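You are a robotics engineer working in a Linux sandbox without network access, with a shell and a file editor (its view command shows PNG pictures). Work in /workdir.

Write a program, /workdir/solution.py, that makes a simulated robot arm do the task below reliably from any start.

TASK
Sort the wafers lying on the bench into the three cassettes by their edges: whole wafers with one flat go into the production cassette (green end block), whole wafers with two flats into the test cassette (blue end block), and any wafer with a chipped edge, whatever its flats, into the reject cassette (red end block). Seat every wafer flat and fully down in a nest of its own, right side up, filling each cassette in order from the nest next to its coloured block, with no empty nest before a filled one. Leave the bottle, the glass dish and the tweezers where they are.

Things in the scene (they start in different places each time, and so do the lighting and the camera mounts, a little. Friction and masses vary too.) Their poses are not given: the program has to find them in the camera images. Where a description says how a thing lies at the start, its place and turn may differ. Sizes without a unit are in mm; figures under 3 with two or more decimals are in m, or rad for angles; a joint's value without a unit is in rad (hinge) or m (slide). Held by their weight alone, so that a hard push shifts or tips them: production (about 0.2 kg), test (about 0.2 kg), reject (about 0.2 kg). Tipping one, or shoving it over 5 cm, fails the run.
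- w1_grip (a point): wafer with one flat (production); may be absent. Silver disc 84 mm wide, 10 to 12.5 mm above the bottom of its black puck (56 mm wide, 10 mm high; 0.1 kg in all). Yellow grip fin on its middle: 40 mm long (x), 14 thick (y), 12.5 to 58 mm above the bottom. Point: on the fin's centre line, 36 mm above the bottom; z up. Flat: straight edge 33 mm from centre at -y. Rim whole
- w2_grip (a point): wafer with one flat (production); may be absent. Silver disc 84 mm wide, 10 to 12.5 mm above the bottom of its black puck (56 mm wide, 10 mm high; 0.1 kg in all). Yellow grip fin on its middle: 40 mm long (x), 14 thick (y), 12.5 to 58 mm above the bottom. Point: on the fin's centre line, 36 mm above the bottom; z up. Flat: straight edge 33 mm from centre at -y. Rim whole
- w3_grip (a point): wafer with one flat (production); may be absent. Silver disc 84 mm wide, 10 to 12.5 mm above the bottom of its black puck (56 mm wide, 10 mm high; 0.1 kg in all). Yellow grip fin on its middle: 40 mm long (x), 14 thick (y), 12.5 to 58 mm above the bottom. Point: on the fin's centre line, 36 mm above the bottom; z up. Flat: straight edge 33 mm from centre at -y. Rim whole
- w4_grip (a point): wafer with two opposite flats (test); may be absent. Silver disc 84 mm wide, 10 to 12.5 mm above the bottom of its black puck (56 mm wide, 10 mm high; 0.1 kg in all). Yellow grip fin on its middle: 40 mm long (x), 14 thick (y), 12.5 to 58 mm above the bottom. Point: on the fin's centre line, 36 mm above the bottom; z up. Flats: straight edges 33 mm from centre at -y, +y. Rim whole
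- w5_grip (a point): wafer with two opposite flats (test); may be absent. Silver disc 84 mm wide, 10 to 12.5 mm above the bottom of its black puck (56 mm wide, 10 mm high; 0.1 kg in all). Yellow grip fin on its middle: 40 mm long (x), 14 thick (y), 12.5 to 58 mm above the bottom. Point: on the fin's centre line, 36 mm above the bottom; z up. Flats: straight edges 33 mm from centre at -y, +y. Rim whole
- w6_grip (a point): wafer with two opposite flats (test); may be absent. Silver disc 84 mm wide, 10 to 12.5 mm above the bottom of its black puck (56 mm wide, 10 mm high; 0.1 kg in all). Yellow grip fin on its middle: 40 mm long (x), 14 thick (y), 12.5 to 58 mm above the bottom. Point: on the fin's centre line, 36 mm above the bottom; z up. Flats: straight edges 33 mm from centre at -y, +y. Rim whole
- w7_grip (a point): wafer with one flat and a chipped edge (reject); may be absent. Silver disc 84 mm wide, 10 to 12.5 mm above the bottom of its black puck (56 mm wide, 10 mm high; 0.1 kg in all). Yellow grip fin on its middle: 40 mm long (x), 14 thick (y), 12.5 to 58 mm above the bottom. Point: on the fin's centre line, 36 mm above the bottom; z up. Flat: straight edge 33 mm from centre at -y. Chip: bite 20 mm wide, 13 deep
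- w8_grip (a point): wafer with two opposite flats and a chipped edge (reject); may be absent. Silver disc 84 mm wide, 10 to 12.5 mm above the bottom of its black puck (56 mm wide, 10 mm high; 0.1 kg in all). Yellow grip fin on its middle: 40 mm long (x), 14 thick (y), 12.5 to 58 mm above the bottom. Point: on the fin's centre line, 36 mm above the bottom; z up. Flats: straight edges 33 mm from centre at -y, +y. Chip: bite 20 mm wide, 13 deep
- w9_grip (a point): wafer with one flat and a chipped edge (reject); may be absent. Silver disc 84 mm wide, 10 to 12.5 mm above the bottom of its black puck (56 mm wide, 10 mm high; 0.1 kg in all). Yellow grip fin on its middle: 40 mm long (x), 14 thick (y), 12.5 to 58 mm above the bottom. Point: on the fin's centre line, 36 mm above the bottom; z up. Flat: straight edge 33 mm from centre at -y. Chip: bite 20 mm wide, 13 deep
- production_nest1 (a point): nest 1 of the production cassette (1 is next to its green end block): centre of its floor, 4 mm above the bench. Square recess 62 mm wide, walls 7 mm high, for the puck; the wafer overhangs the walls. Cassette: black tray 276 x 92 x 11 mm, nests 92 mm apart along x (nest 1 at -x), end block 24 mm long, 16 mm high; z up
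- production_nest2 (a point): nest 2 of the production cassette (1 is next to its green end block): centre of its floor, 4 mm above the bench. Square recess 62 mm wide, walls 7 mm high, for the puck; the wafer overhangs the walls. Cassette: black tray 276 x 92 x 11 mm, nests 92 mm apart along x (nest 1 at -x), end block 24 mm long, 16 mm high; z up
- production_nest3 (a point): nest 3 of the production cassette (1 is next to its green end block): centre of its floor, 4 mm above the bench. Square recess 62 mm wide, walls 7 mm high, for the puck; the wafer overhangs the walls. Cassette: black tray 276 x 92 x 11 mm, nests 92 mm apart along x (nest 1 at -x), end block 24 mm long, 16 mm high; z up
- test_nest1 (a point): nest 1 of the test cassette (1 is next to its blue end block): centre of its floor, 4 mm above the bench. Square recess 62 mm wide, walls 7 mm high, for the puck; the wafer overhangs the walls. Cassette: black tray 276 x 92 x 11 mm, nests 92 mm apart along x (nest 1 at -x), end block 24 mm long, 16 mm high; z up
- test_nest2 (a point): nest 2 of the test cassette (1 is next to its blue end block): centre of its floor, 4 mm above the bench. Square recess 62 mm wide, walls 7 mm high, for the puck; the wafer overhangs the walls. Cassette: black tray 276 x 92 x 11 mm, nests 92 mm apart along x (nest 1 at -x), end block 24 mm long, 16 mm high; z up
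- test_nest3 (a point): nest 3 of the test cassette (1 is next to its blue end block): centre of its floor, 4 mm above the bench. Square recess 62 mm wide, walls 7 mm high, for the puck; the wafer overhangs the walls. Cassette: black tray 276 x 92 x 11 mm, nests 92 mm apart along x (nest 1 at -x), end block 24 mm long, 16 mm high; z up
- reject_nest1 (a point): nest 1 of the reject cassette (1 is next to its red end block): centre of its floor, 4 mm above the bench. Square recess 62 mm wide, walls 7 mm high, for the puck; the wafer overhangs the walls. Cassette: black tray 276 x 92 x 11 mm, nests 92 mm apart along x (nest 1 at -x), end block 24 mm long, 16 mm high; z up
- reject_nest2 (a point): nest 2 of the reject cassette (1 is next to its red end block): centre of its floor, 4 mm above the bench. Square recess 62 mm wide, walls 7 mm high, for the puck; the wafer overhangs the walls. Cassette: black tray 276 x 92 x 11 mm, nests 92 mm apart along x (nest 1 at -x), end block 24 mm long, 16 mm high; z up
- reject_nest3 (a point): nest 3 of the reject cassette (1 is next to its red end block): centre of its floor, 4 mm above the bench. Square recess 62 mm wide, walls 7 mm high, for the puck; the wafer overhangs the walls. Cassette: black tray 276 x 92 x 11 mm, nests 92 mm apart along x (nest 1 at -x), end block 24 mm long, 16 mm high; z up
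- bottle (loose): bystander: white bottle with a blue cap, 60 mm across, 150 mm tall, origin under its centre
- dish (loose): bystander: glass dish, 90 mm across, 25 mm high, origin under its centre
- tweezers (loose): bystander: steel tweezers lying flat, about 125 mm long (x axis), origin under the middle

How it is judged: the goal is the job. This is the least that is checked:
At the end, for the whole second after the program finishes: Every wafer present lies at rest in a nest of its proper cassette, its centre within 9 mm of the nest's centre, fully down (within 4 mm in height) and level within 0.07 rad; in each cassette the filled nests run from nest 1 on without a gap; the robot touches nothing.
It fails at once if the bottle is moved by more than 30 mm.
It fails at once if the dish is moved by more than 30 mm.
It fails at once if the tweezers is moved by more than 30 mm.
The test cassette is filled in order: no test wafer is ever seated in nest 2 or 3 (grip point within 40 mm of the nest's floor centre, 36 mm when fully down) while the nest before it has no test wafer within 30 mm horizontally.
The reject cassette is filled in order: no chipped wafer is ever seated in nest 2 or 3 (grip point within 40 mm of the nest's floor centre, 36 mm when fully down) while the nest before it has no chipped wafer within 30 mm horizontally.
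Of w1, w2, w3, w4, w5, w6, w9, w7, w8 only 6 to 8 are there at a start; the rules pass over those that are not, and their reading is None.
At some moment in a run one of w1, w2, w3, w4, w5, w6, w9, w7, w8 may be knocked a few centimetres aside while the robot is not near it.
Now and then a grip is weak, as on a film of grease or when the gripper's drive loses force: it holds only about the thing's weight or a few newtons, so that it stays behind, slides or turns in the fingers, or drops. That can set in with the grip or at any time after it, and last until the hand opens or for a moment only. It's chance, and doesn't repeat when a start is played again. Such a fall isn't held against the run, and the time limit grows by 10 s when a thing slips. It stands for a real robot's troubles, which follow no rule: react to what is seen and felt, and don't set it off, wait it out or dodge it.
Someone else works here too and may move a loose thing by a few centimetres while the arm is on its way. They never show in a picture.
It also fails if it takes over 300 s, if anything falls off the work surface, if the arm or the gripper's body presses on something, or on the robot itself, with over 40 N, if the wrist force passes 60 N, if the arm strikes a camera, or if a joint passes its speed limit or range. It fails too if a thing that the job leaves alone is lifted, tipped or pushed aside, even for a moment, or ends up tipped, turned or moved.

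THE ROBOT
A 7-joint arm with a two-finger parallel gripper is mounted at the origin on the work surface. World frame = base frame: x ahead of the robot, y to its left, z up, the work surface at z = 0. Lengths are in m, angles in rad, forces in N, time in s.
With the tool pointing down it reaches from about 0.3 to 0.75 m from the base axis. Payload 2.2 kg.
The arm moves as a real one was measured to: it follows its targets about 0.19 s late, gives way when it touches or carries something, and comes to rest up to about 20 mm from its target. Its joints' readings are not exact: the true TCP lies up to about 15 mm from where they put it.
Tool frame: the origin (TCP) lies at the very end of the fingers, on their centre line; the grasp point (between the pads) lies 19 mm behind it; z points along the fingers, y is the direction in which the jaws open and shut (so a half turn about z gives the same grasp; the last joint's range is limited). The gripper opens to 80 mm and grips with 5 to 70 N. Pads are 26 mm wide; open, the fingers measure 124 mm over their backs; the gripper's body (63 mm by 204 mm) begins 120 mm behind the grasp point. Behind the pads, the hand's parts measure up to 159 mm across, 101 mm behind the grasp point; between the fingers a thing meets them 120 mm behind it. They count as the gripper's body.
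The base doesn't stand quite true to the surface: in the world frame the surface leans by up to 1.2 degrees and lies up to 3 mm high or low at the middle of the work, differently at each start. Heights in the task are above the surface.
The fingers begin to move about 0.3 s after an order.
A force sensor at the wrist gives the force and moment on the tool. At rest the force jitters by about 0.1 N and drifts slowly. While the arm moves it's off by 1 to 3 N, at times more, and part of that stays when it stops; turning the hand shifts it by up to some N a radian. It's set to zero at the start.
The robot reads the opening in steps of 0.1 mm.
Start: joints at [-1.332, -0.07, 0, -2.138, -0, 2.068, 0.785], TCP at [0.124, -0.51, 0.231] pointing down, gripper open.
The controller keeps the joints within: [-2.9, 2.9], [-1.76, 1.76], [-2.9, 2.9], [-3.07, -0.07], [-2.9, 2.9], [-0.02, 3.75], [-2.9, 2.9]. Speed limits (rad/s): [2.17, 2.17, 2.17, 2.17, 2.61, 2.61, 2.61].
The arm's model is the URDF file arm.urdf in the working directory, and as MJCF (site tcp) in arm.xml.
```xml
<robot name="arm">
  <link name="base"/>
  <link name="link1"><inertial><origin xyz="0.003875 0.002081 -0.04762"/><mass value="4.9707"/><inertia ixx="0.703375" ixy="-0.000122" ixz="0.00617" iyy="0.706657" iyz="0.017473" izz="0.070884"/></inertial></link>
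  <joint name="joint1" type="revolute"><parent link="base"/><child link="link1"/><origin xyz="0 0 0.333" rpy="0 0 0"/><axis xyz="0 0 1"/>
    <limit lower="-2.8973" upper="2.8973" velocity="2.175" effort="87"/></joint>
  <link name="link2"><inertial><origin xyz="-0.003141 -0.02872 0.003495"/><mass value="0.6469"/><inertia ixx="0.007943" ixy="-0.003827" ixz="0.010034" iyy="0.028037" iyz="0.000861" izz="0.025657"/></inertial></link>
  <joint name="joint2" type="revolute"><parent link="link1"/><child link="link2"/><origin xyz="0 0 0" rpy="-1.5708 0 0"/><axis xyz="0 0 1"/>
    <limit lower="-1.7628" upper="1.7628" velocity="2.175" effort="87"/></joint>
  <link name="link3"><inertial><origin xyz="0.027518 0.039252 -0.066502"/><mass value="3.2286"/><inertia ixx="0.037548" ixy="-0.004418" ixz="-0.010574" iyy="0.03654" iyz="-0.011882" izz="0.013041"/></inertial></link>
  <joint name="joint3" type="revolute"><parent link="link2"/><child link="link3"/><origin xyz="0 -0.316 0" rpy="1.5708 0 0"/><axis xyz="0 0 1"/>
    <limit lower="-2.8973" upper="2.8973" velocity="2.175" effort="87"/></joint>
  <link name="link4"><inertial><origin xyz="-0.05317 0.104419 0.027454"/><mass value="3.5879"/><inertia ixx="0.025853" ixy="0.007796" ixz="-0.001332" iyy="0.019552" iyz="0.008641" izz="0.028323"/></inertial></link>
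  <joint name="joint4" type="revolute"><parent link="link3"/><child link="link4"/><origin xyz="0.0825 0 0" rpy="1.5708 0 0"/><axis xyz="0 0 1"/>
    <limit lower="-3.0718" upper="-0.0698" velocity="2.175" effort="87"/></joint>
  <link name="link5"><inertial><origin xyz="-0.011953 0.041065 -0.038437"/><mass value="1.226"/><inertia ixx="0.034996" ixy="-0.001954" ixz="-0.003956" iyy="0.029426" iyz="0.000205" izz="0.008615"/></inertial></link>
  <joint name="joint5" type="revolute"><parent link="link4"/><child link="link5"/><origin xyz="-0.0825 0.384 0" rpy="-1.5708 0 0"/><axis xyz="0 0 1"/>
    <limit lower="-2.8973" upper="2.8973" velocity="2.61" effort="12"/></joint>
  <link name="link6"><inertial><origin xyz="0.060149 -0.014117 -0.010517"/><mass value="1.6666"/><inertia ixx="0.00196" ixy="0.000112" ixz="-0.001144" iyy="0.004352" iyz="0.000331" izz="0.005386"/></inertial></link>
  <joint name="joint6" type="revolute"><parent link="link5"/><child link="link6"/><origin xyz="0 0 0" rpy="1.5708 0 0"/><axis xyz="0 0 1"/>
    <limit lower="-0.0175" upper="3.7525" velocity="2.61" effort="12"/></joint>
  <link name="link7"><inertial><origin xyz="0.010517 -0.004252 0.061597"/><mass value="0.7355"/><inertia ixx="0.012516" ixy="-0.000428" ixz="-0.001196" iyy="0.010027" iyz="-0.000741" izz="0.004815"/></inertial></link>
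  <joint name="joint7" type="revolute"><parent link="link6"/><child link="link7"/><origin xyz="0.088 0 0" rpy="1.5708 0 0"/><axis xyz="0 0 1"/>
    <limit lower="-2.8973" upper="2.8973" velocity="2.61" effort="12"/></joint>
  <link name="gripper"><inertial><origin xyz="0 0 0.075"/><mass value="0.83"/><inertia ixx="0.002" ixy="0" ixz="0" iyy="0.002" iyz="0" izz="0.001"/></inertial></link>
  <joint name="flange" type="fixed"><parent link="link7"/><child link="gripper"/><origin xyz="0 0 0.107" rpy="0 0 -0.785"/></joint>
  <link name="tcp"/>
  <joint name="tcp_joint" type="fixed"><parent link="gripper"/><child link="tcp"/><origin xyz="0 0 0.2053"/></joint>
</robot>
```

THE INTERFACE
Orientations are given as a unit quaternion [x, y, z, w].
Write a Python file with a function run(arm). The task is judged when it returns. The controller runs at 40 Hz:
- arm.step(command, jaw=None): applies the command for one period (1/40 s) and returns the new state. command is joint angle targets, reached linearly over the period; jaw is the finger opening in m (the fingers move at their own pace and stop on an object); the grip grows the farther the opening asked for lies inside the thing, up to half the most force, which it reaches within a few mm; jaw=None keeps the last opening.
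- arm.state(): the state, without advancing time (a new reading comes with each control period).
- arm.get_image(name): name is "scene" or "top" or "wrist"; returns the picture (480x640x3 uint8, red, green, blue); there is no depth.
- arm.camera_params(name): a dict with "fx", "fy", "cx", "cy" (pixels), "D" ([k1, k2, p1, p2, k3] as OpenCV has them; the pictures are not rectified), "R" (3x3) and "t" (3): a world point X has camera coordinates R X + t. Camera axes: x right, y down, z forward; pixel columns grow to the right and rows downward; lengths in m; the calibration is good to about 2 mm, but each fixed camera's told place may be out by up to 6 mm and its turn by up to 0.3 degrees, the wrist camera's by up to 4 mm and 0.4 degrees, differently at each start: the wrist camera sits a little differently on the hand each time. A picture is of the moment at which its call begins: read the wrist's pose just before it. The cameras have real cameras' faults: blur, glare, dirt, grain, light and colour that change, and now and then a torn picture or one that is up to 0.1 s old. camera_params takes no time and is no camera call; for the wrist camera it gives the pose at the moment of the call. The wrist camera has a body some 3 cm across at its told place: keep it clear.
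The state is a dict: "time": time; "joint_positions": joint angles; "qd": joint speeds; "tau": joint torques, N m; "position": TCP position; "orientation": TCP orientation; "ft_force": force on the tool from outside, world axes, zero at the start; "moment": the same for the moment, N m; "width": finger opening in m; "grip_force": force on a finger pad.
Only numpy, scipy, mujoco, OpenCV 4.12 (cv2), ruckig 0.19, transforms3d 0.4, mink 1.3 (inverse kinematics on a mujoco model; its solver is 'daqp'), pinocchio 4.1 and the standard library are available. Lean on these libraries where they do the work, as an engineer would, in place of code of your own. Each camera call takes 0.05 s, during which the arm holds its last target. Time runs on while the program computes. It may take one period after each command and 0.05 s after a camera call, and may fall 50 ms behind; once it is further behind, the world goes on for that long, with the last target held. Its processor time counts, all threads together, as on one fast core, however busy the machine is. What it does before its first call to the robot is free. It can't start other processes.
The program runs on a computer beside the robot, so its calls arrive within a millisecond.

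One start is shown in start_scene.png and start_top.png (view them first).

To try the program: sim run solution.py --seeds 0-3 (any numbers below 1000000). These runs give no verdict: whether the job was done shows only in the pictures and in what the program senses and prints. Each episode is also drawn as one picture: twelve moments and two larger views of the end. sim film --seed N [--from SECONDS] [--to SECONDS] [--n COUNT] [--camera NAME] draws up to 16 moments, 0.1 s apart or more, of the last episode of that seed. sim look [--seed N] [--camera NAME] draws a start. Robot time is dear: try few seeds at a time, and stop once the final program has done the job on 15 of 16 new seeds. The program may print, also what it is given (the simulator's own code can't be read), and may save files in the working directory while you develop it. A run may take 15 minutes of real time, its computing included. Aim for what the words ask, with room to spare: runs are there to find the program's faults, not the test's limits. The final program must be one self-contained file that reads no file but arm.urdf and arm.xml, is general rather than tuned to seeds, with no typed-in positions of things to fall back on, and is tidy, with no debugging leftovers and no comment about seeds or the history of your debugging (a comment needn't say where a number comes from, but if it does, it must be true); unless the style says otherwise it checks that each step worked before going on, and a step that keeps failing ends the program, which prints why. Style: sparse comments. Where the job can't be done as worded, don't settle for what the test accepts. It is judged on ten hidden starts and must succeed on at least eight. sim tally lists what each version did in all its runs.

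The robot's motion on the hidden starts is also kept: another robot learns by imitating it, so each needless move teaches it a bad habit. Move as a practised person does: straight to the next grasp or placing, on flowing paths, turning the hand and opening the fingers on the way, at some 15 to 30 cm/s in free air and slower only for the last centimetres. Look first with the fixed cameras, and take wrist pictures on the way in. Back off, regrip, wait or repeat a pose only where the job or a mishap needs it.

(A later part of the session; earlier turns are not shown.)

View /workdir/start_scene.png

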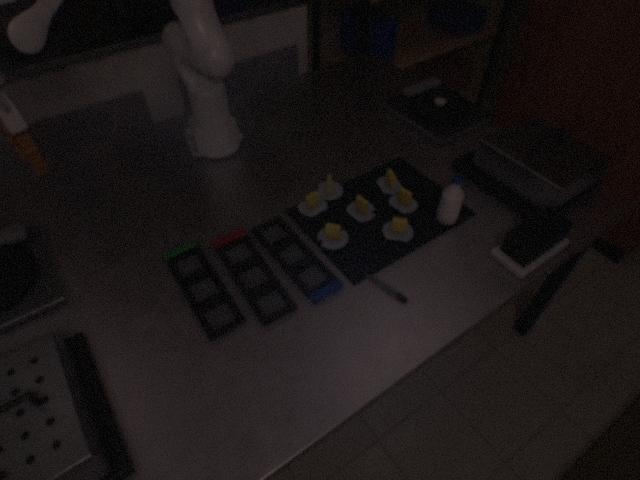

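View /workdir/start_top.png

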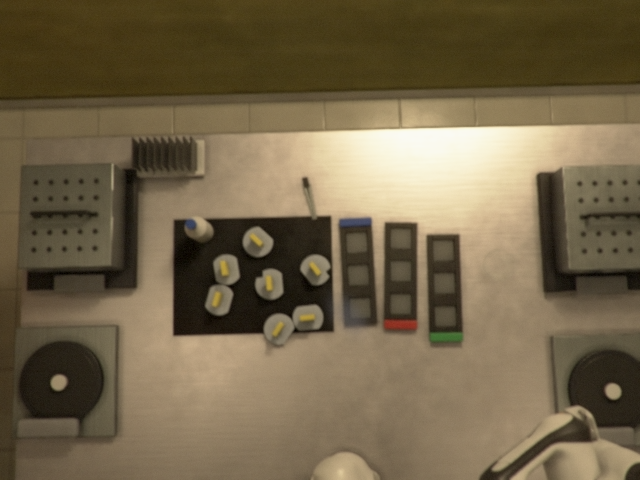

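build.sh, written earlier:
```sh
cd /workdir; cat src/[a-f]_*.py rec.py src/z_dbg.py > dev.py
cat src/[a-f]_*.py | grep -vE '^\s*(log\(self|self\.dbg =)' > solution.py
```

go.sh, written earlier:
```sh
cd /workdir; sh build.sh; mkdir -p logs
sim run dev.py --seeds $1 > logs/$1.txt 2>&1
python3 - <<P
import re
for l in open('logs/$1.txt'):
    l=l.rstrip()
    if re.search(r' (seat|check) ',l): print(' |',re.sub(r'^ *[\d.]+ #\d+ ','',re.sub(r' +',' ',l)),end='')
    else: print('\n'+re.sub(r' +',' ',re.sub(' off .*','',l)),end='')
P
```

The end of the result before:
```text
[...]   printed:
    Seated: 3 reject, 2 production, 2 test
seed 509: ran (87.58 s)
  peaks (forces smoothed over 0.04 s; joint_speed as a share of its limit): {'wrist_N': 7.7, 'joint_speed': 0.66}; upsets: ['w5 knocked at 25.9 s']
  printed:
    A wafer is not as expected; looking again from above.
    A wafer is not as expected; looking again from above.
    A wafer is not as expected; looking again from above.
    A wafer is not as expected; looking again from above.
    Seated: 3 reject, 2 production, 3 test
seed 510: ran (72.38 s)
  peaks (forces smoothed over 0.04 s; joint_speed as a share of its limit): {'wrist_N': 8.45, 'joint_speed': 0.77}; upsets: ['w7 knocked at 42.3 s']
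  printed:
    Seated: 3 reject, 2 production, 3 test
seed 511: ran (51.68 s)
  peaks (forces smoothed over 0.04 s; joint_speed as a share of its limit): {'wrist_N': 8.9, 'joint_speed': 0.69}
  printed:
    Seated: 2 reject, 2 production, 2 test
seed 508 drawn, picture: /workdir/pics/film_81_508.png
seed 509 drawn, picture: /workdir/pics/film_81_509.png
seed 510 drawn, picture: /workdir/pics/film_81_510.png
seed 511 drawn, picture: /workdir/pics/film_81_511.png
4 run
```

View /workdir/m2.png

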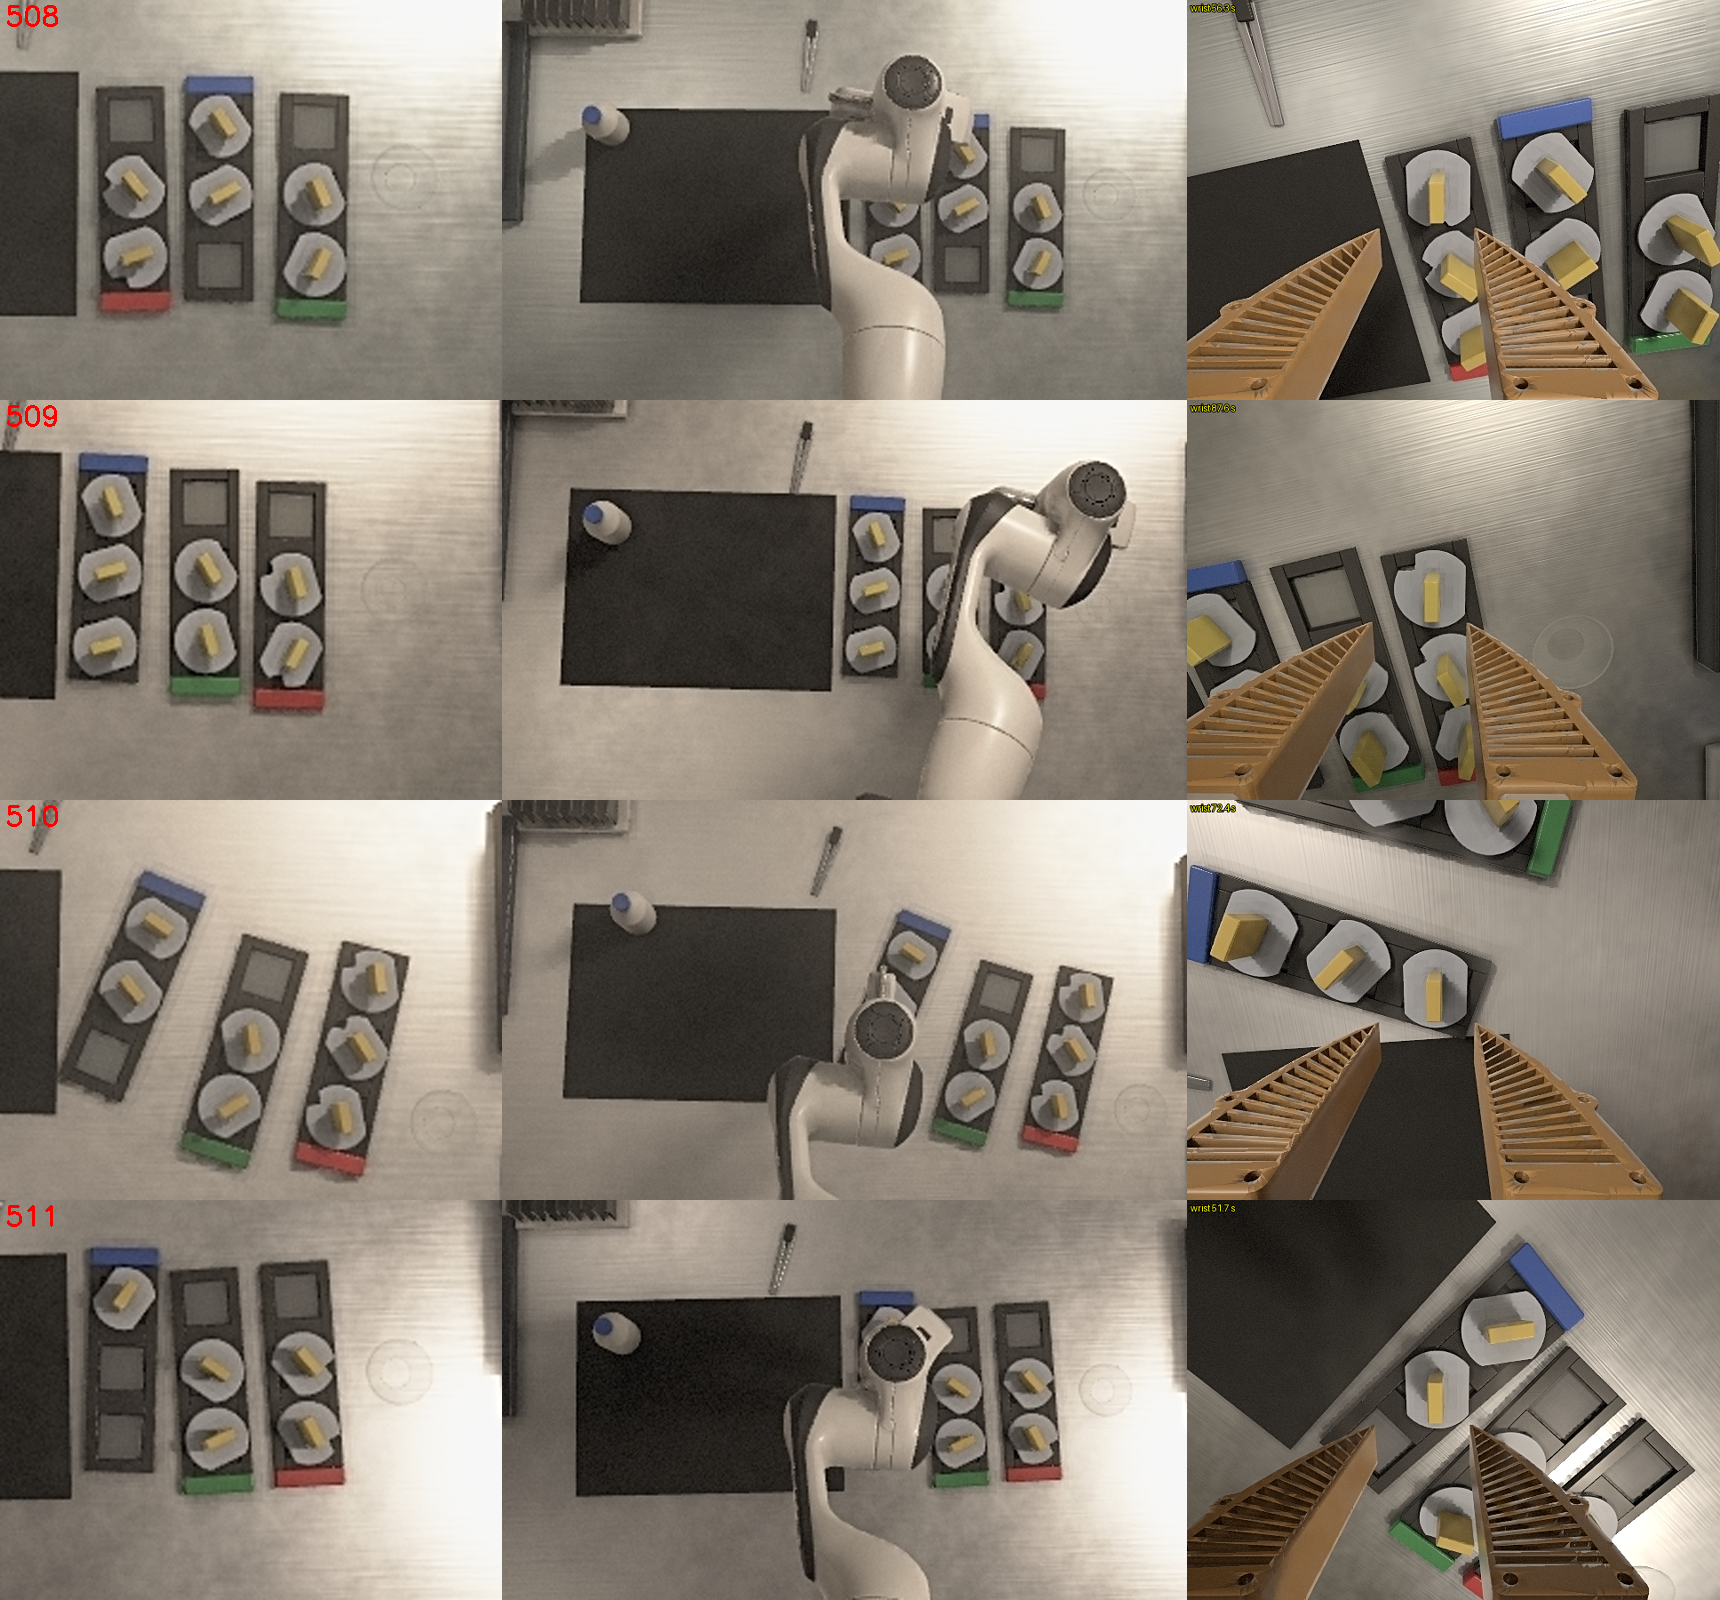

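```bash
cd /workdir && ls data/r_* | sed 's/.*r_//;s/.pkl//' >> good.txt; mv data/r_*.pkl data/old/; sh go.sh 509; cat > t7.py <<'E'
from lib import *
d=pickle.load(open(glob.glob('data/r_*.pkl')[0],'rb'));P=[(n,p) for n,p in enumerate(d['pics']) if p[0]=='top'];T=[]
N=[n-2 for t,n,a in d['extra'] if a[0]=='survey' and a[3]][:4]
for i in range(0,len(P),3):
    if P[i][0] in N:
        im=np.median([mkview(p).image for n,p in P[i:i+3]],0).astype(np.uint8);v=View(im,P[i][1][2]);v.image=im;F=find_fins(v,balanced(v))
        print(P[i][0])
        for f in F: print('  ',f.xy*1e3,'%.1f %.1f c %.2f'%(f.length*1e3,f.width*1e3,f.contrast),f.light)
        T.append(draw(v,[(np.array([*f.xy,.04])+RIM.points[::3],(0,255,0)) for f in F],str(P[i][0]),1.5))
tile(T,2)
E
python3 t7.py
```

View /workdir/m.png

```text

seed 509: ran (103.37 s, 0.92 s of it while the program computed)
 peaks (forces smoothed over 0.04 s; joint_speed as a share of its limit): {'wrist_N': 7.7, 'joint_speed': 0.66}; upsets: ['w5 knocked at 25.9 s']
 printed:
 0.3 #2 survey 8 new 8 unmatched 0 vacated 0
 3.9 #9 close test True [3.5 4. ] -0.74 [466. 87. 8.] | seat 0 far 0.8 above -2.3 push 2.9 waited 1.47 hold [-0. -2. 27.] -0.0 | check [-0.6 0.8 -1.5] 0.017
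 10.8 #35 close test True [5.9 5.8] -0.7 [668. 81. 7.] | seat 1 far 0.7 above -0.4 push 5.9 waited 1.43 hold [-1. -2. 25.] 0.01 | check [-1.1 0. -0. ] 0.015
 17.5 #61 close production True [-5.1 4.7] -0.78 [564. 92. 8.]
 17.8 #64 survey 5 new 1 unmatched 3 vacated 0 | seat 0 far 0.9 above -1.8 push 5.6 waited 1.65 hold [-0. -2. 26.] -0.01
 21.7 #78 survey 7 new 1 unmatched 0 vacated 0 | check [ 0.4 -1. -2.3] 0.023
 A wafer is not as expected; looking again from above.
 A wafer is not as expected; looking again from above.
 36.0 #120 close reject True [6. 5.8] 0.76 [470. 191. 11.] | seat 0 far 1.0 above 0.4 push 4.3 waited 1.38 hold [-1. -2. 27.] 0.01
 40.8 #138 survey 7 new 1 unmatched 0 vacated 0 | check [ 0.6 -1.6 0.4] 0.035
 A wafer is not as expected; looking again from above.
 A wafer is not as expected; looking again from above.
 55.1 #179 close test True [5.4 5.5] -0.81 [458. 306. 12.]
 55.4 #182 survey 6 new 1 unmatched 2 vacated 0 | seat 2 far 1.1 above -2.3 push 5.3 waited 1.42 hold [-1. -2. 26.] 0.01 | check [-1.4 0.6 -0.8] 0.012
 A wafer is not as expected; looking again from above.
 A wafer is not as expected; looking again from above.
 74.6 #242 close production True [-7.2 6.8] -0.8 [559. 200. 10.]
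 The wafer slipped out of the fingers.
 77.6 #255 close production True [-5.8 5.5] -0.77 [559. 202. 8.] | seat 1 far 0.9 above -1.9 push 4.6 waited 1.40 hold [-0. -2. 25.] -0.01 | check [ 0.5 -1.3 -2.2] 0.02
 85.4 #281 close reject True [-3.9 4.8] 0.73 [671. 194. 9.] | seat 1 far 0.9 above -1.1 push 5.7 waited 1.40 hold [-0. -2. 25.] -0.01 | check [-0.3 -1.5 -0.5] 0.034
 94.4 #307 close reject True [-3.1 3.9] 0.79 [564. 299. 11.] | seat 2 far 0.9 above -2.5 push 2.7 waited 1.45 hold [-1. -2. 26.] 0.02 | check [ 0.4 -1.5 -2.7] 0.026
 Seated: 3 reject, 2 production, 3 test
 saved data/r_58816.pkl
seed 509 drawn, picture: /workdir/pics/film_82_509.png
1 run0
   [659.88 196.57] 36.8 14.8 c 0.59 [1.17 1.09 0.65]
   [654.19  83.03] 36.3 16.5 c 0.68 [1.19 1.1  0.68]
   [551.47 298.15] 36.0 17.7 c 0.65 [1.11 1.04 0.61]
   [548.47 202.73] 37.0 15.5 c 0.59 [1.14 1.07 0.65]
   [553.27  95.33] 36.4 15.1 c 0.59 [1.13 1.06 0.65]
   [457.07 191.64] 37.7 15.8 c 0.64 [1.13 1.05 0.65]
   [455.28  89.29] 35.6 15.0 c 0.58 [1.13 1.06 0.62]
   [445.76 304.87] 35.9 17.9 c 0.58 [1.12 1.03 0.6 ]
62
   [659.94 196.61] 36.8 14.8 c 0.58 [1.16 1.09 0.65]
   [665.62 -78.45] 34.1 17.6 c 0.24 [0.72 0.62 0.44]
   [644.54 -44.66] 35.3 15.2 c 0.57 [1.23 1.12 0.67]
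   [551.69 298.16] 36.5 17.6 c 0.66 [1.13 1.06 0.62]
   [550.62 203.8 ] 33.8 14.2 c 0.58 [1.17 1.09 0.65]
   [552.56 -43.09] 36.6 14.8 c 0.57 [1.15 1.08 0.65]
   [445.67 304.74] 35.8 17.6 c 0.58 [1.13 1.04 0.6 ]
76
   [659.98 196.53] 37.7 15.0 c 0.59 [1.15 1.09 0.66]
   [665.73 -78.22] 35.9 17.7 c 0.23 [0.7  0.6  0.44]
   [644.78 -44.81] 36.2 15.2 c 0.56 [1.22 1.13 0.69]
   [551.76 298.08] 37.2 17.3 c 0.65 [1.1  1.04 0.62]
   [548.62 202.73] 37.2 15.7 c 0.60 [1.13 1.07 0.66]
   [552.85 -43.31] 35.7 15.3 c 0.59 [1.16 1.1  0.69]
   [457.07 191.64] 37.7 15.8 c 0.65 [1.11 1.04 0.65]
   [445.66 304.73] 35.8 17.6 c 0.59 [1.11 1.03 0.6 ]
136
   [659.93 196.69] 36.6 15.1 c 0.59 [1.16 1.09 0.66]
   [667.67 -78.35] 33.2 17.4 c 0.23 [0.7  0.6  0.43]
   [646.27 -45.36] 35.7 14.8 c 0.57 [1.23 1.13 0.69]
   [551.65 298.17] 36.8 17.2 c 0.66 [1.11 1.04 0.62]
   [548.66 202.84] 36.4 15.6 c 0.60 [1.13 1.07 0.65]
   [556.79 -45.48] 37.6 15.7 c 0.61 [1.17 1.11 0.69]
   [445.67 304.74] 35.8 17.6 c 0.57 [1.12 1.03 0.6 ]
```

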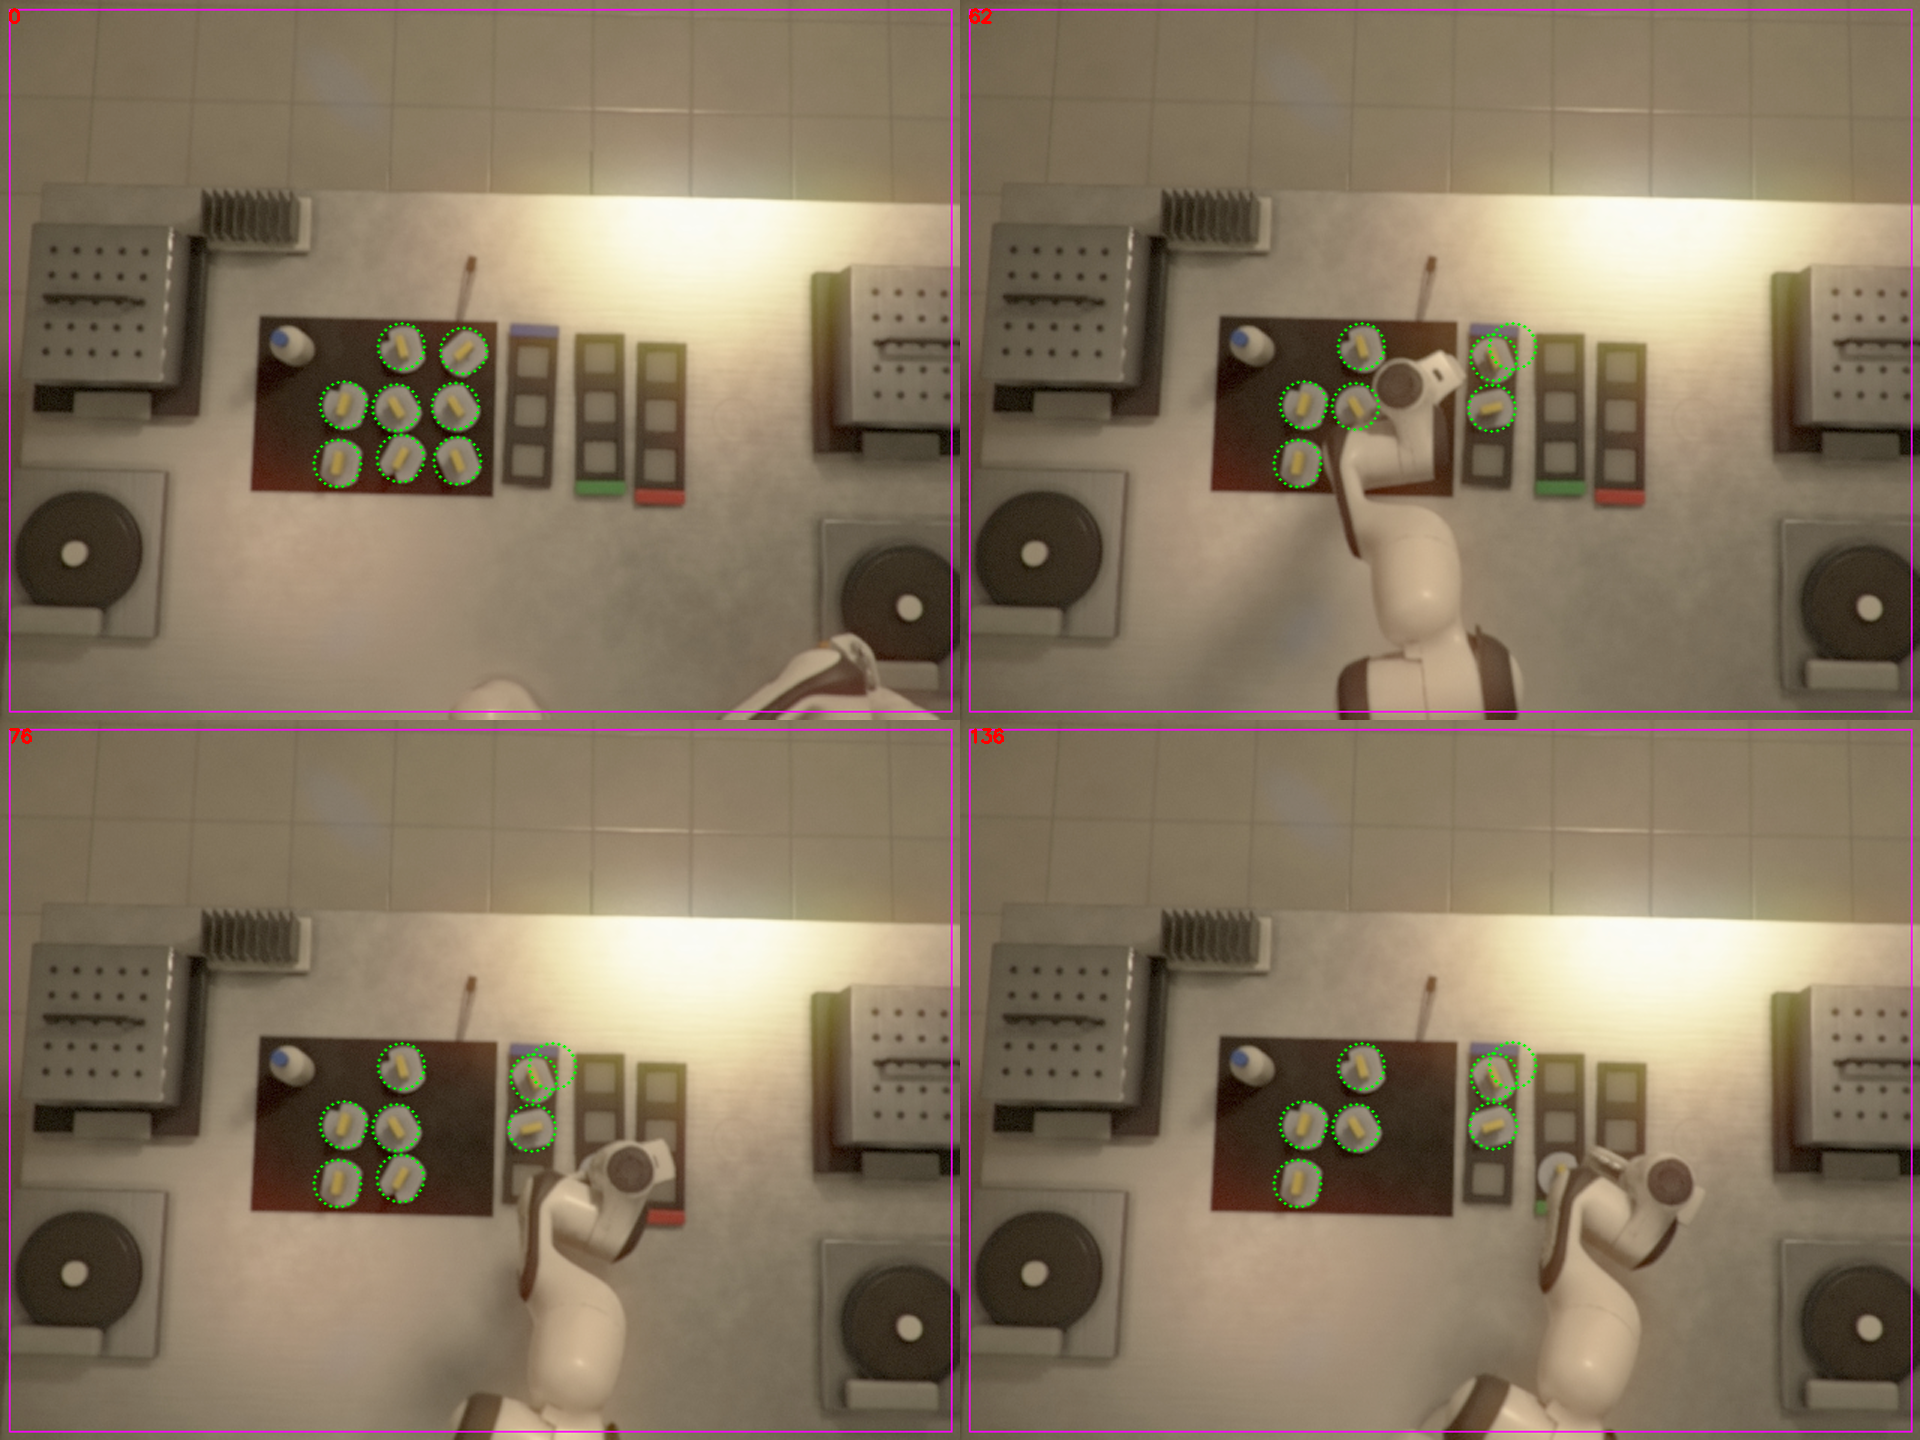

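```bash
cd /workdir && cat > e9.py <<'E'
from ed import *
edit('b_const.py',('BOTTLE_TOP = 0.150\n','BOTTLE_TOP = 0.150\nFIN_SPACING = 0.058  # the discs keep two fins farther apart than this\n'))
edit('e_vision.py',('    return [f for f in blobs(view, rgb, np.minimum(r, g) - b','    fins = [f for f in blobs(view, rgb, np.minimum(r, g) - b'),
('0.93 * b.max())]\n','0.93 * b.max())]\n    return [f for f in fins if not any(o.contrast > f.contrast and apart(o.xy, f.xy) < FIN_SPACING for o in fins)]\n'))
edit('f_job.py',
('''                rest = [pose for pose in found if apart(pose.p - self.offset, spot) > 0.013]
                if len(rest) == len(found) and view.shows(spot + FIN_TOP * UP):
                    vacated.append((cassette, i, spot))
                found = rest
''','''                if view.shows(spot + FIN_TOP * UP) and all(apart(pose.p - self.offset, spot) > 0.013 for pose in found):
                    vacated.append((cassette, i, spot))
                else:
                    found = [pose for pose in found if apart(pose.p - self.offset, spot) > FIN_SPACING]
'''),
('[] if gone else [wafer','[] if gone and wafer.sighted else [wafer'))
E
python3 e9.py; cat > t15.py <<'E'
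from lib import *
for k in open('good.txt').read().split()[-15:]:
    d=pickle.load(open(f'data/old/r_{k}.pkl','rb'));S=[s for c,j,s in d['steps']]
    t=np.array([s['time'] for s in S]);P=np.array([s['position'] for s in S]);Y=np.unwrap([yaw_of(Rotation.from_quat(s['orientation']).as_matrix()) for s in S])
    V=np.linalg.norm(np.gradient(P,t,axis=0),axis=1);dt=np.gradient(t)
    ev=[0]+[e for e,n,a in d['extra'] if a[0] in('close','seat')];R=[]
    for a,b in zip(ev,ev[1:]):
        m=(t>=a)&(t<=b);p=P[m,:2];y=Y[m]
        R.append((np.linalg.norm(np.diff(p,axis=0),axis=1).sum()*1e3-apart(p[0],p[-1])*1e3,np.abs(np.diff(y)).sum()-abs(y[-1]-y[0]),dt[m&(V<.05)&(P[:,2]>.09)&(t>1)].sum(),abs(y[-1]-y[0])))
    R=np.array(R);print(k,'extra mm/yaw back/hover s/turn: median',np.median(R,0),'max',R.max(0),'vmax %.2f'%V.max())
E
python3 t15.py
```

```text
1006 extra mm/yaw back/hover s/turn: median [13.87  0.01  0.    0.13] max [49.68  0.13  0.27  1.  ] vmax 0.30
135890 extra mm/yaw back/hover s/turn: median [9.41 0.01 0.   0.5 ] max [51.44  0.07  0.25  2.21] vmax 0.31
342106 extra mm/yaw back/hover s/turn: median [8.85 0.   0.   0.7 ] max [31.38  0.03  0.45  2.57] vmax 0.30
87507 extra mm/yaw back/hover s/turn: median [11.22  0.01  0.    0.3 ] max [50.83  0.07  0.2   2.38] vmax 0.32
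13152 extra mm/yaw back/hover s/turn: median [8.46 0.   0.   0.54] max [42.34  0.03  0.15  1.47] vmax 0.30
386852 extra mm/yaw back/hover s/turn: median [10.42  0.01  0.    0.26] max [812.88   0.03   2.35   1.93] vmax 0.30
412084 extra mm/yaw back/hover s/turn: median [11.75  0.    0.    0.3 ] max [52.42  0.02  0.2   1.75] vmax 0.30
9756 extra mm/yaw back/hover s/turn: median [10.58  0.01  0.    0.33] max [46.26  0.03  0.1   1.3 ] vmax 0.30
111791 extra mm/yaw back/hover s/turn: median [10.04  0.01  0.    0.25] max [34.65  0.02  0.2   1.85] vmax 0.32
175033 extra mm/yaw back/hover s/turn: median [9.08 0.01 0.   0.58] max [52.52  0.02  0.25  2.32] vmax 0.29
400641 extra mm/yaw back/hover s/turn: median [14.44  0.    0.    0.92] max [98.87  0.23  0.15  1.83] vmax 0.31
51857 extra mm/yaw back/hover s/turn: median [12.46  0.02  0.    0.  ] max [112.04   0.05   0.25   1.48] vmax 0.30
15094 extra mm/yaw back/hover s/turn: median [13.05  0.01  0.    0.24] max [191.45   0.13   2.45   2.16] vmax 0.30
399106 extra mm/yaw back/hover s/turn: median [12.07  0.01  0.    0.32] max [87.2   0.05  0.27  2.66] vmax 0.32
272737 extra mm/yaw back/hover s/turn: median [14.15  0.01  0.    0.21] max [56.22  0.03  0.92  1.99] vmax 0.30
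```

```bash
cd /workdir && sh build.sh; python3 -m pyflakes solution.py; awk 'length>122' solution.py; md5sum solution.py; sim run solution.py --seeds 509; python3 fin.py 600-603
```

View /workdir/m2.png

```text
8c4be6b57138e7b977d09ca1a72de9a0  solution.py
seed 509: ran (67.03 s)
  peaks (forces smoothed over 0.04 s; joint_speed as a share of its limit): {'wrist_N': 8.42, 'joint_speed': 0.66}; upsets: ['w5 knocked at 23.4 s']
  printed:
    Seated: 3 reject, 2 production, 3 test
seed 509 drawn, picture: /workdir/pics/film_83_509.png
1 run
seed 600: ran (57.63 s)
  peaks (forces smoothed over 0.04 s; joint_speed as a share of its limit): {'wrist_N': 9.35, 'joint_speed': 0.5}; upsets: ['w5 knocked at 15.7 s']
  printed:
    Seated: 2 reject, 3 production, 2 test
seed 601: ran (69.5 s)
  peaks (forces smoothed over 0.04 s; joint_speed as a share of its limit): {'wrist_N': 9.96, 'joint_speed': 0.46}; upsets: ['w4 knocked at 45.0 s']
  printed:
    Seated: 2 reject, 3 production, 3 test
seed 602: ran (68.25 s)
  peaks (forces smoothed over 0.04 s; joint_speed as a share of its limit): {'wrist_N': 7.83, 'joint_speed': 0.64}
  printed:
    Seated: 3 reject, 3 production, 2 test
seed 603: ran (60.63 s)
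  peaks (forces smoothed over 0.04 s; joint_speed as a share of its limit): {'wrist_N': 7.82, 'joint_speed': 0.39}
  printed:
    The wafer slipped out of the fingers.
    Seated: 3 reject, 1 production, 2 test
seed 600 drawn, picture: /workdir/pics/film_87_600.png
seed 601 drawn, picture: /workdir/pics/film_87_601.png
seed 602 drawn, picture: /workdir/pics/film_87_602.png
seed 603 drawn, picture: /workdir/pics/film_87_603.png
4 run
```

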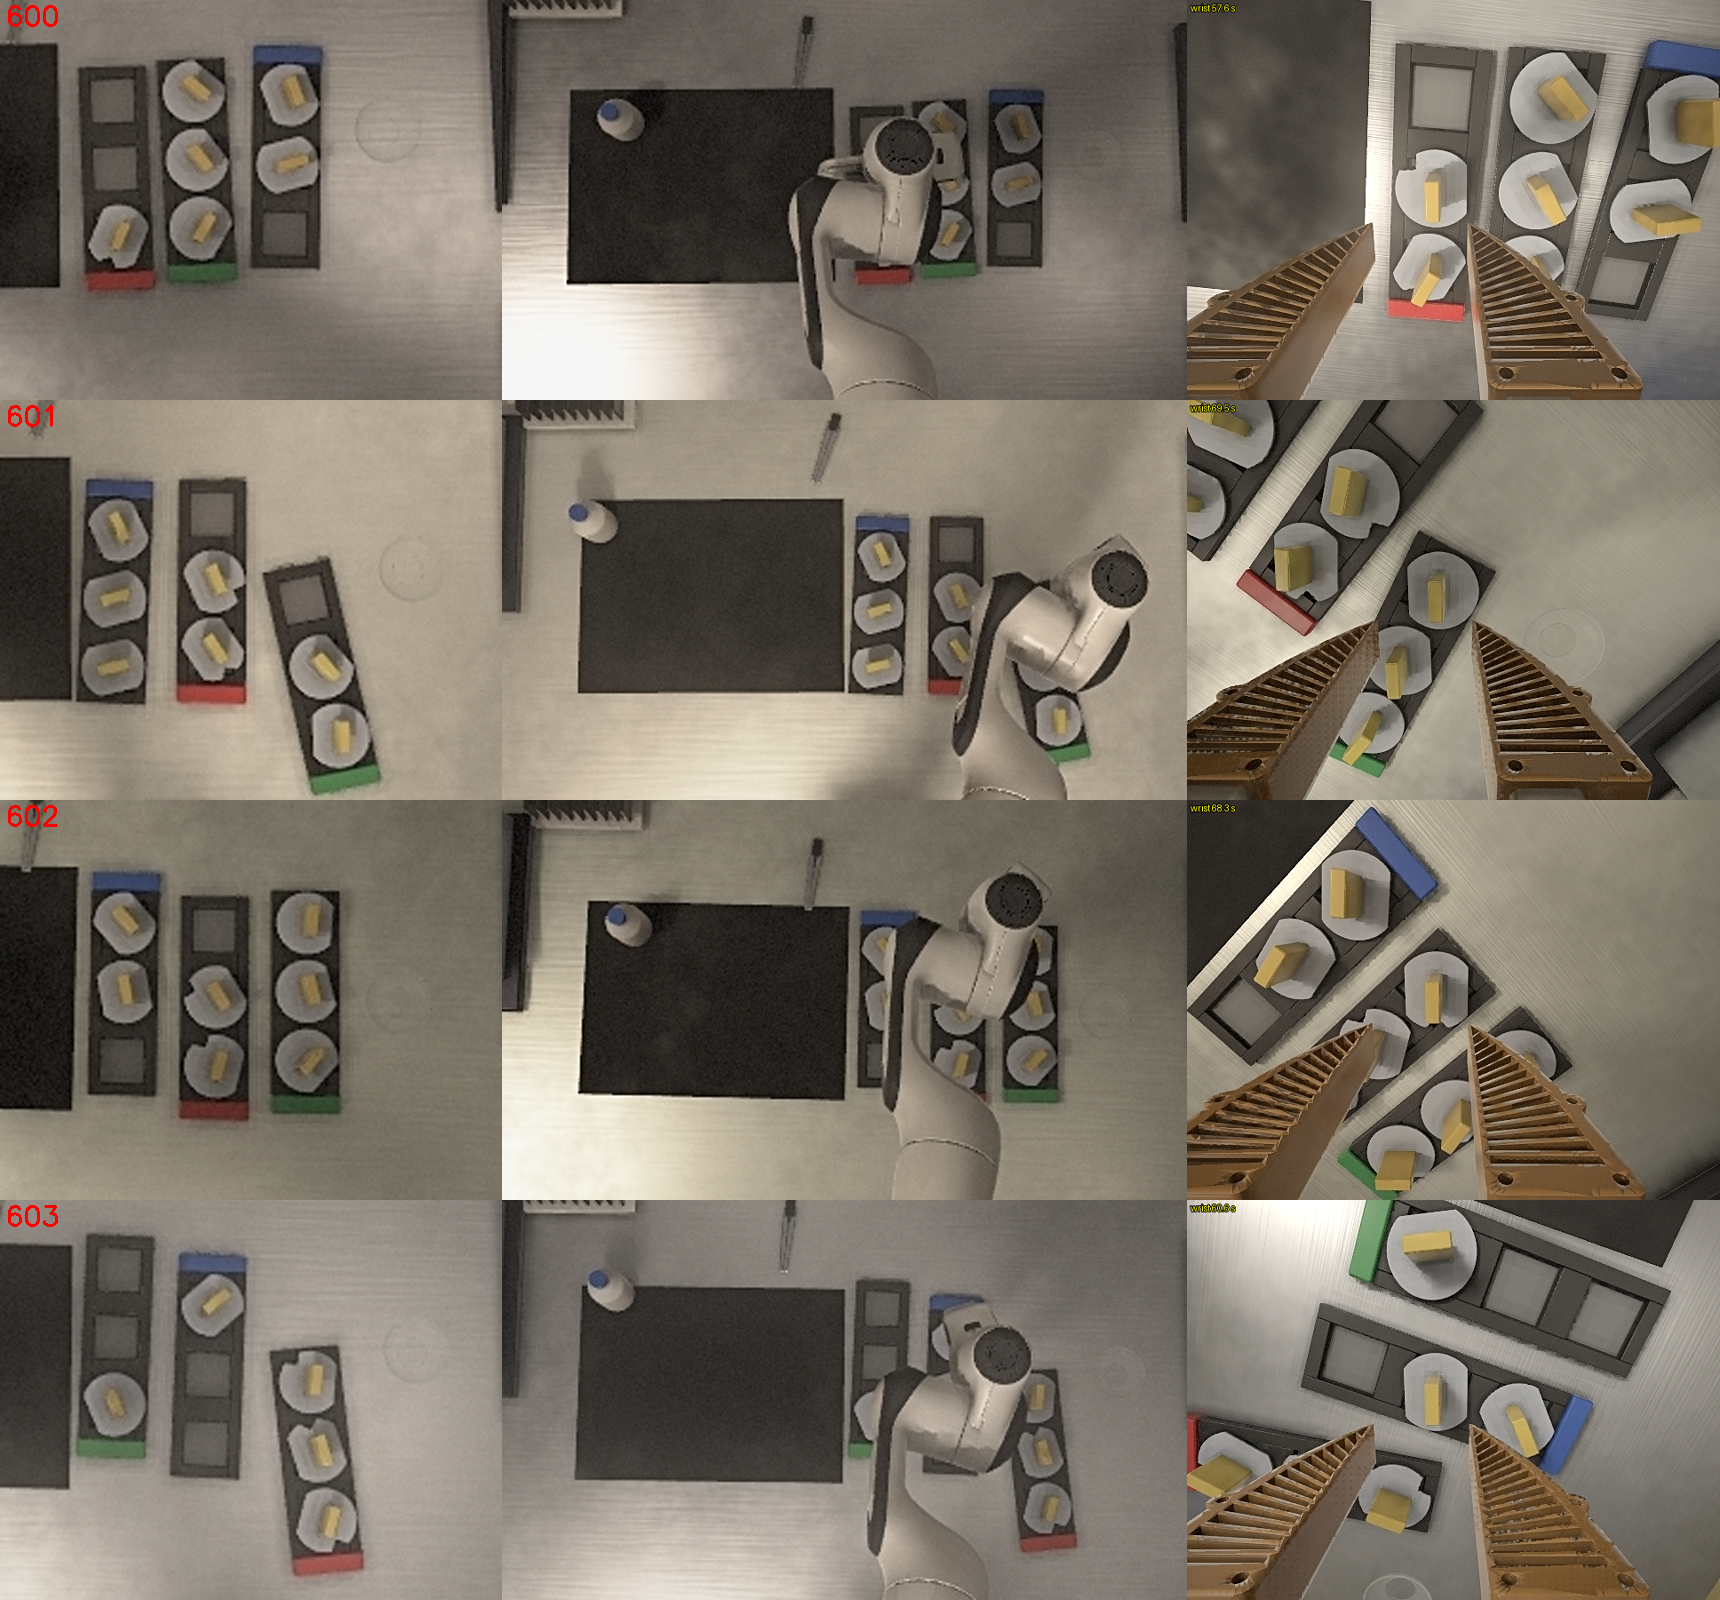

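```bash
cd /workdir && python3 fin.py 604-607
```

View /workdir/m2.png

```text
seed 604: ran (56.65 s)
  peaks (forces smoothed over 0.04 s; joint_speed as a share of its limit): {'wrist_N': 8.17, 'joint_speed': 0.41}; upsets: ['w1 was moved 19 mm at 3.8 s', 'w1 knocked at 47.2 s']
  printed:
    Seated: 1 reject, 3 production, 3 test
seed 605: ran (67.78 s)
  peaks (forces smoothed over 0.04 s; joint_speed as a share of its limit): {'wrist_N': 7.99, 'joint_speed': 0.52}
  printed:
    Seated: 3 reject, 3 production, 2 test
seed 606: ran (70.33 s)
  peaks (forces smoothed over 0.04 s; joint_speed as a share of its limit): {'wrist_N': 8.42, 'joint_speed': 0.39}; upsets: ['w1 was moved 31 mm at 3.1 s', 'w4 knocked at 59.5 s']
  printed:
    Seated: 3 reject, 3 production, 2 test
seed 607: ran (70.7 s)
  peaks (forces smoothed over 0.04 s; joint_speed as a share of its limit): {'wrist_N': 8.09, 'joint_speed': 0.47}; upsets: ['w1 was moved 21 mm at 2.6 s']
  printed:
    Seated: 2 reject, 3 production, 3 test
seed 604 drawn, picture: /workdir/pics/film_91_604.png
seed 605 drawn, picture: /workdir/pics/film_91_605.png
seed 606 drawn, picture: /workdir/pics/film_91_606.png
seed 607 drawn, picture: /workdir/pics/film_91_607.png
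4 run
```

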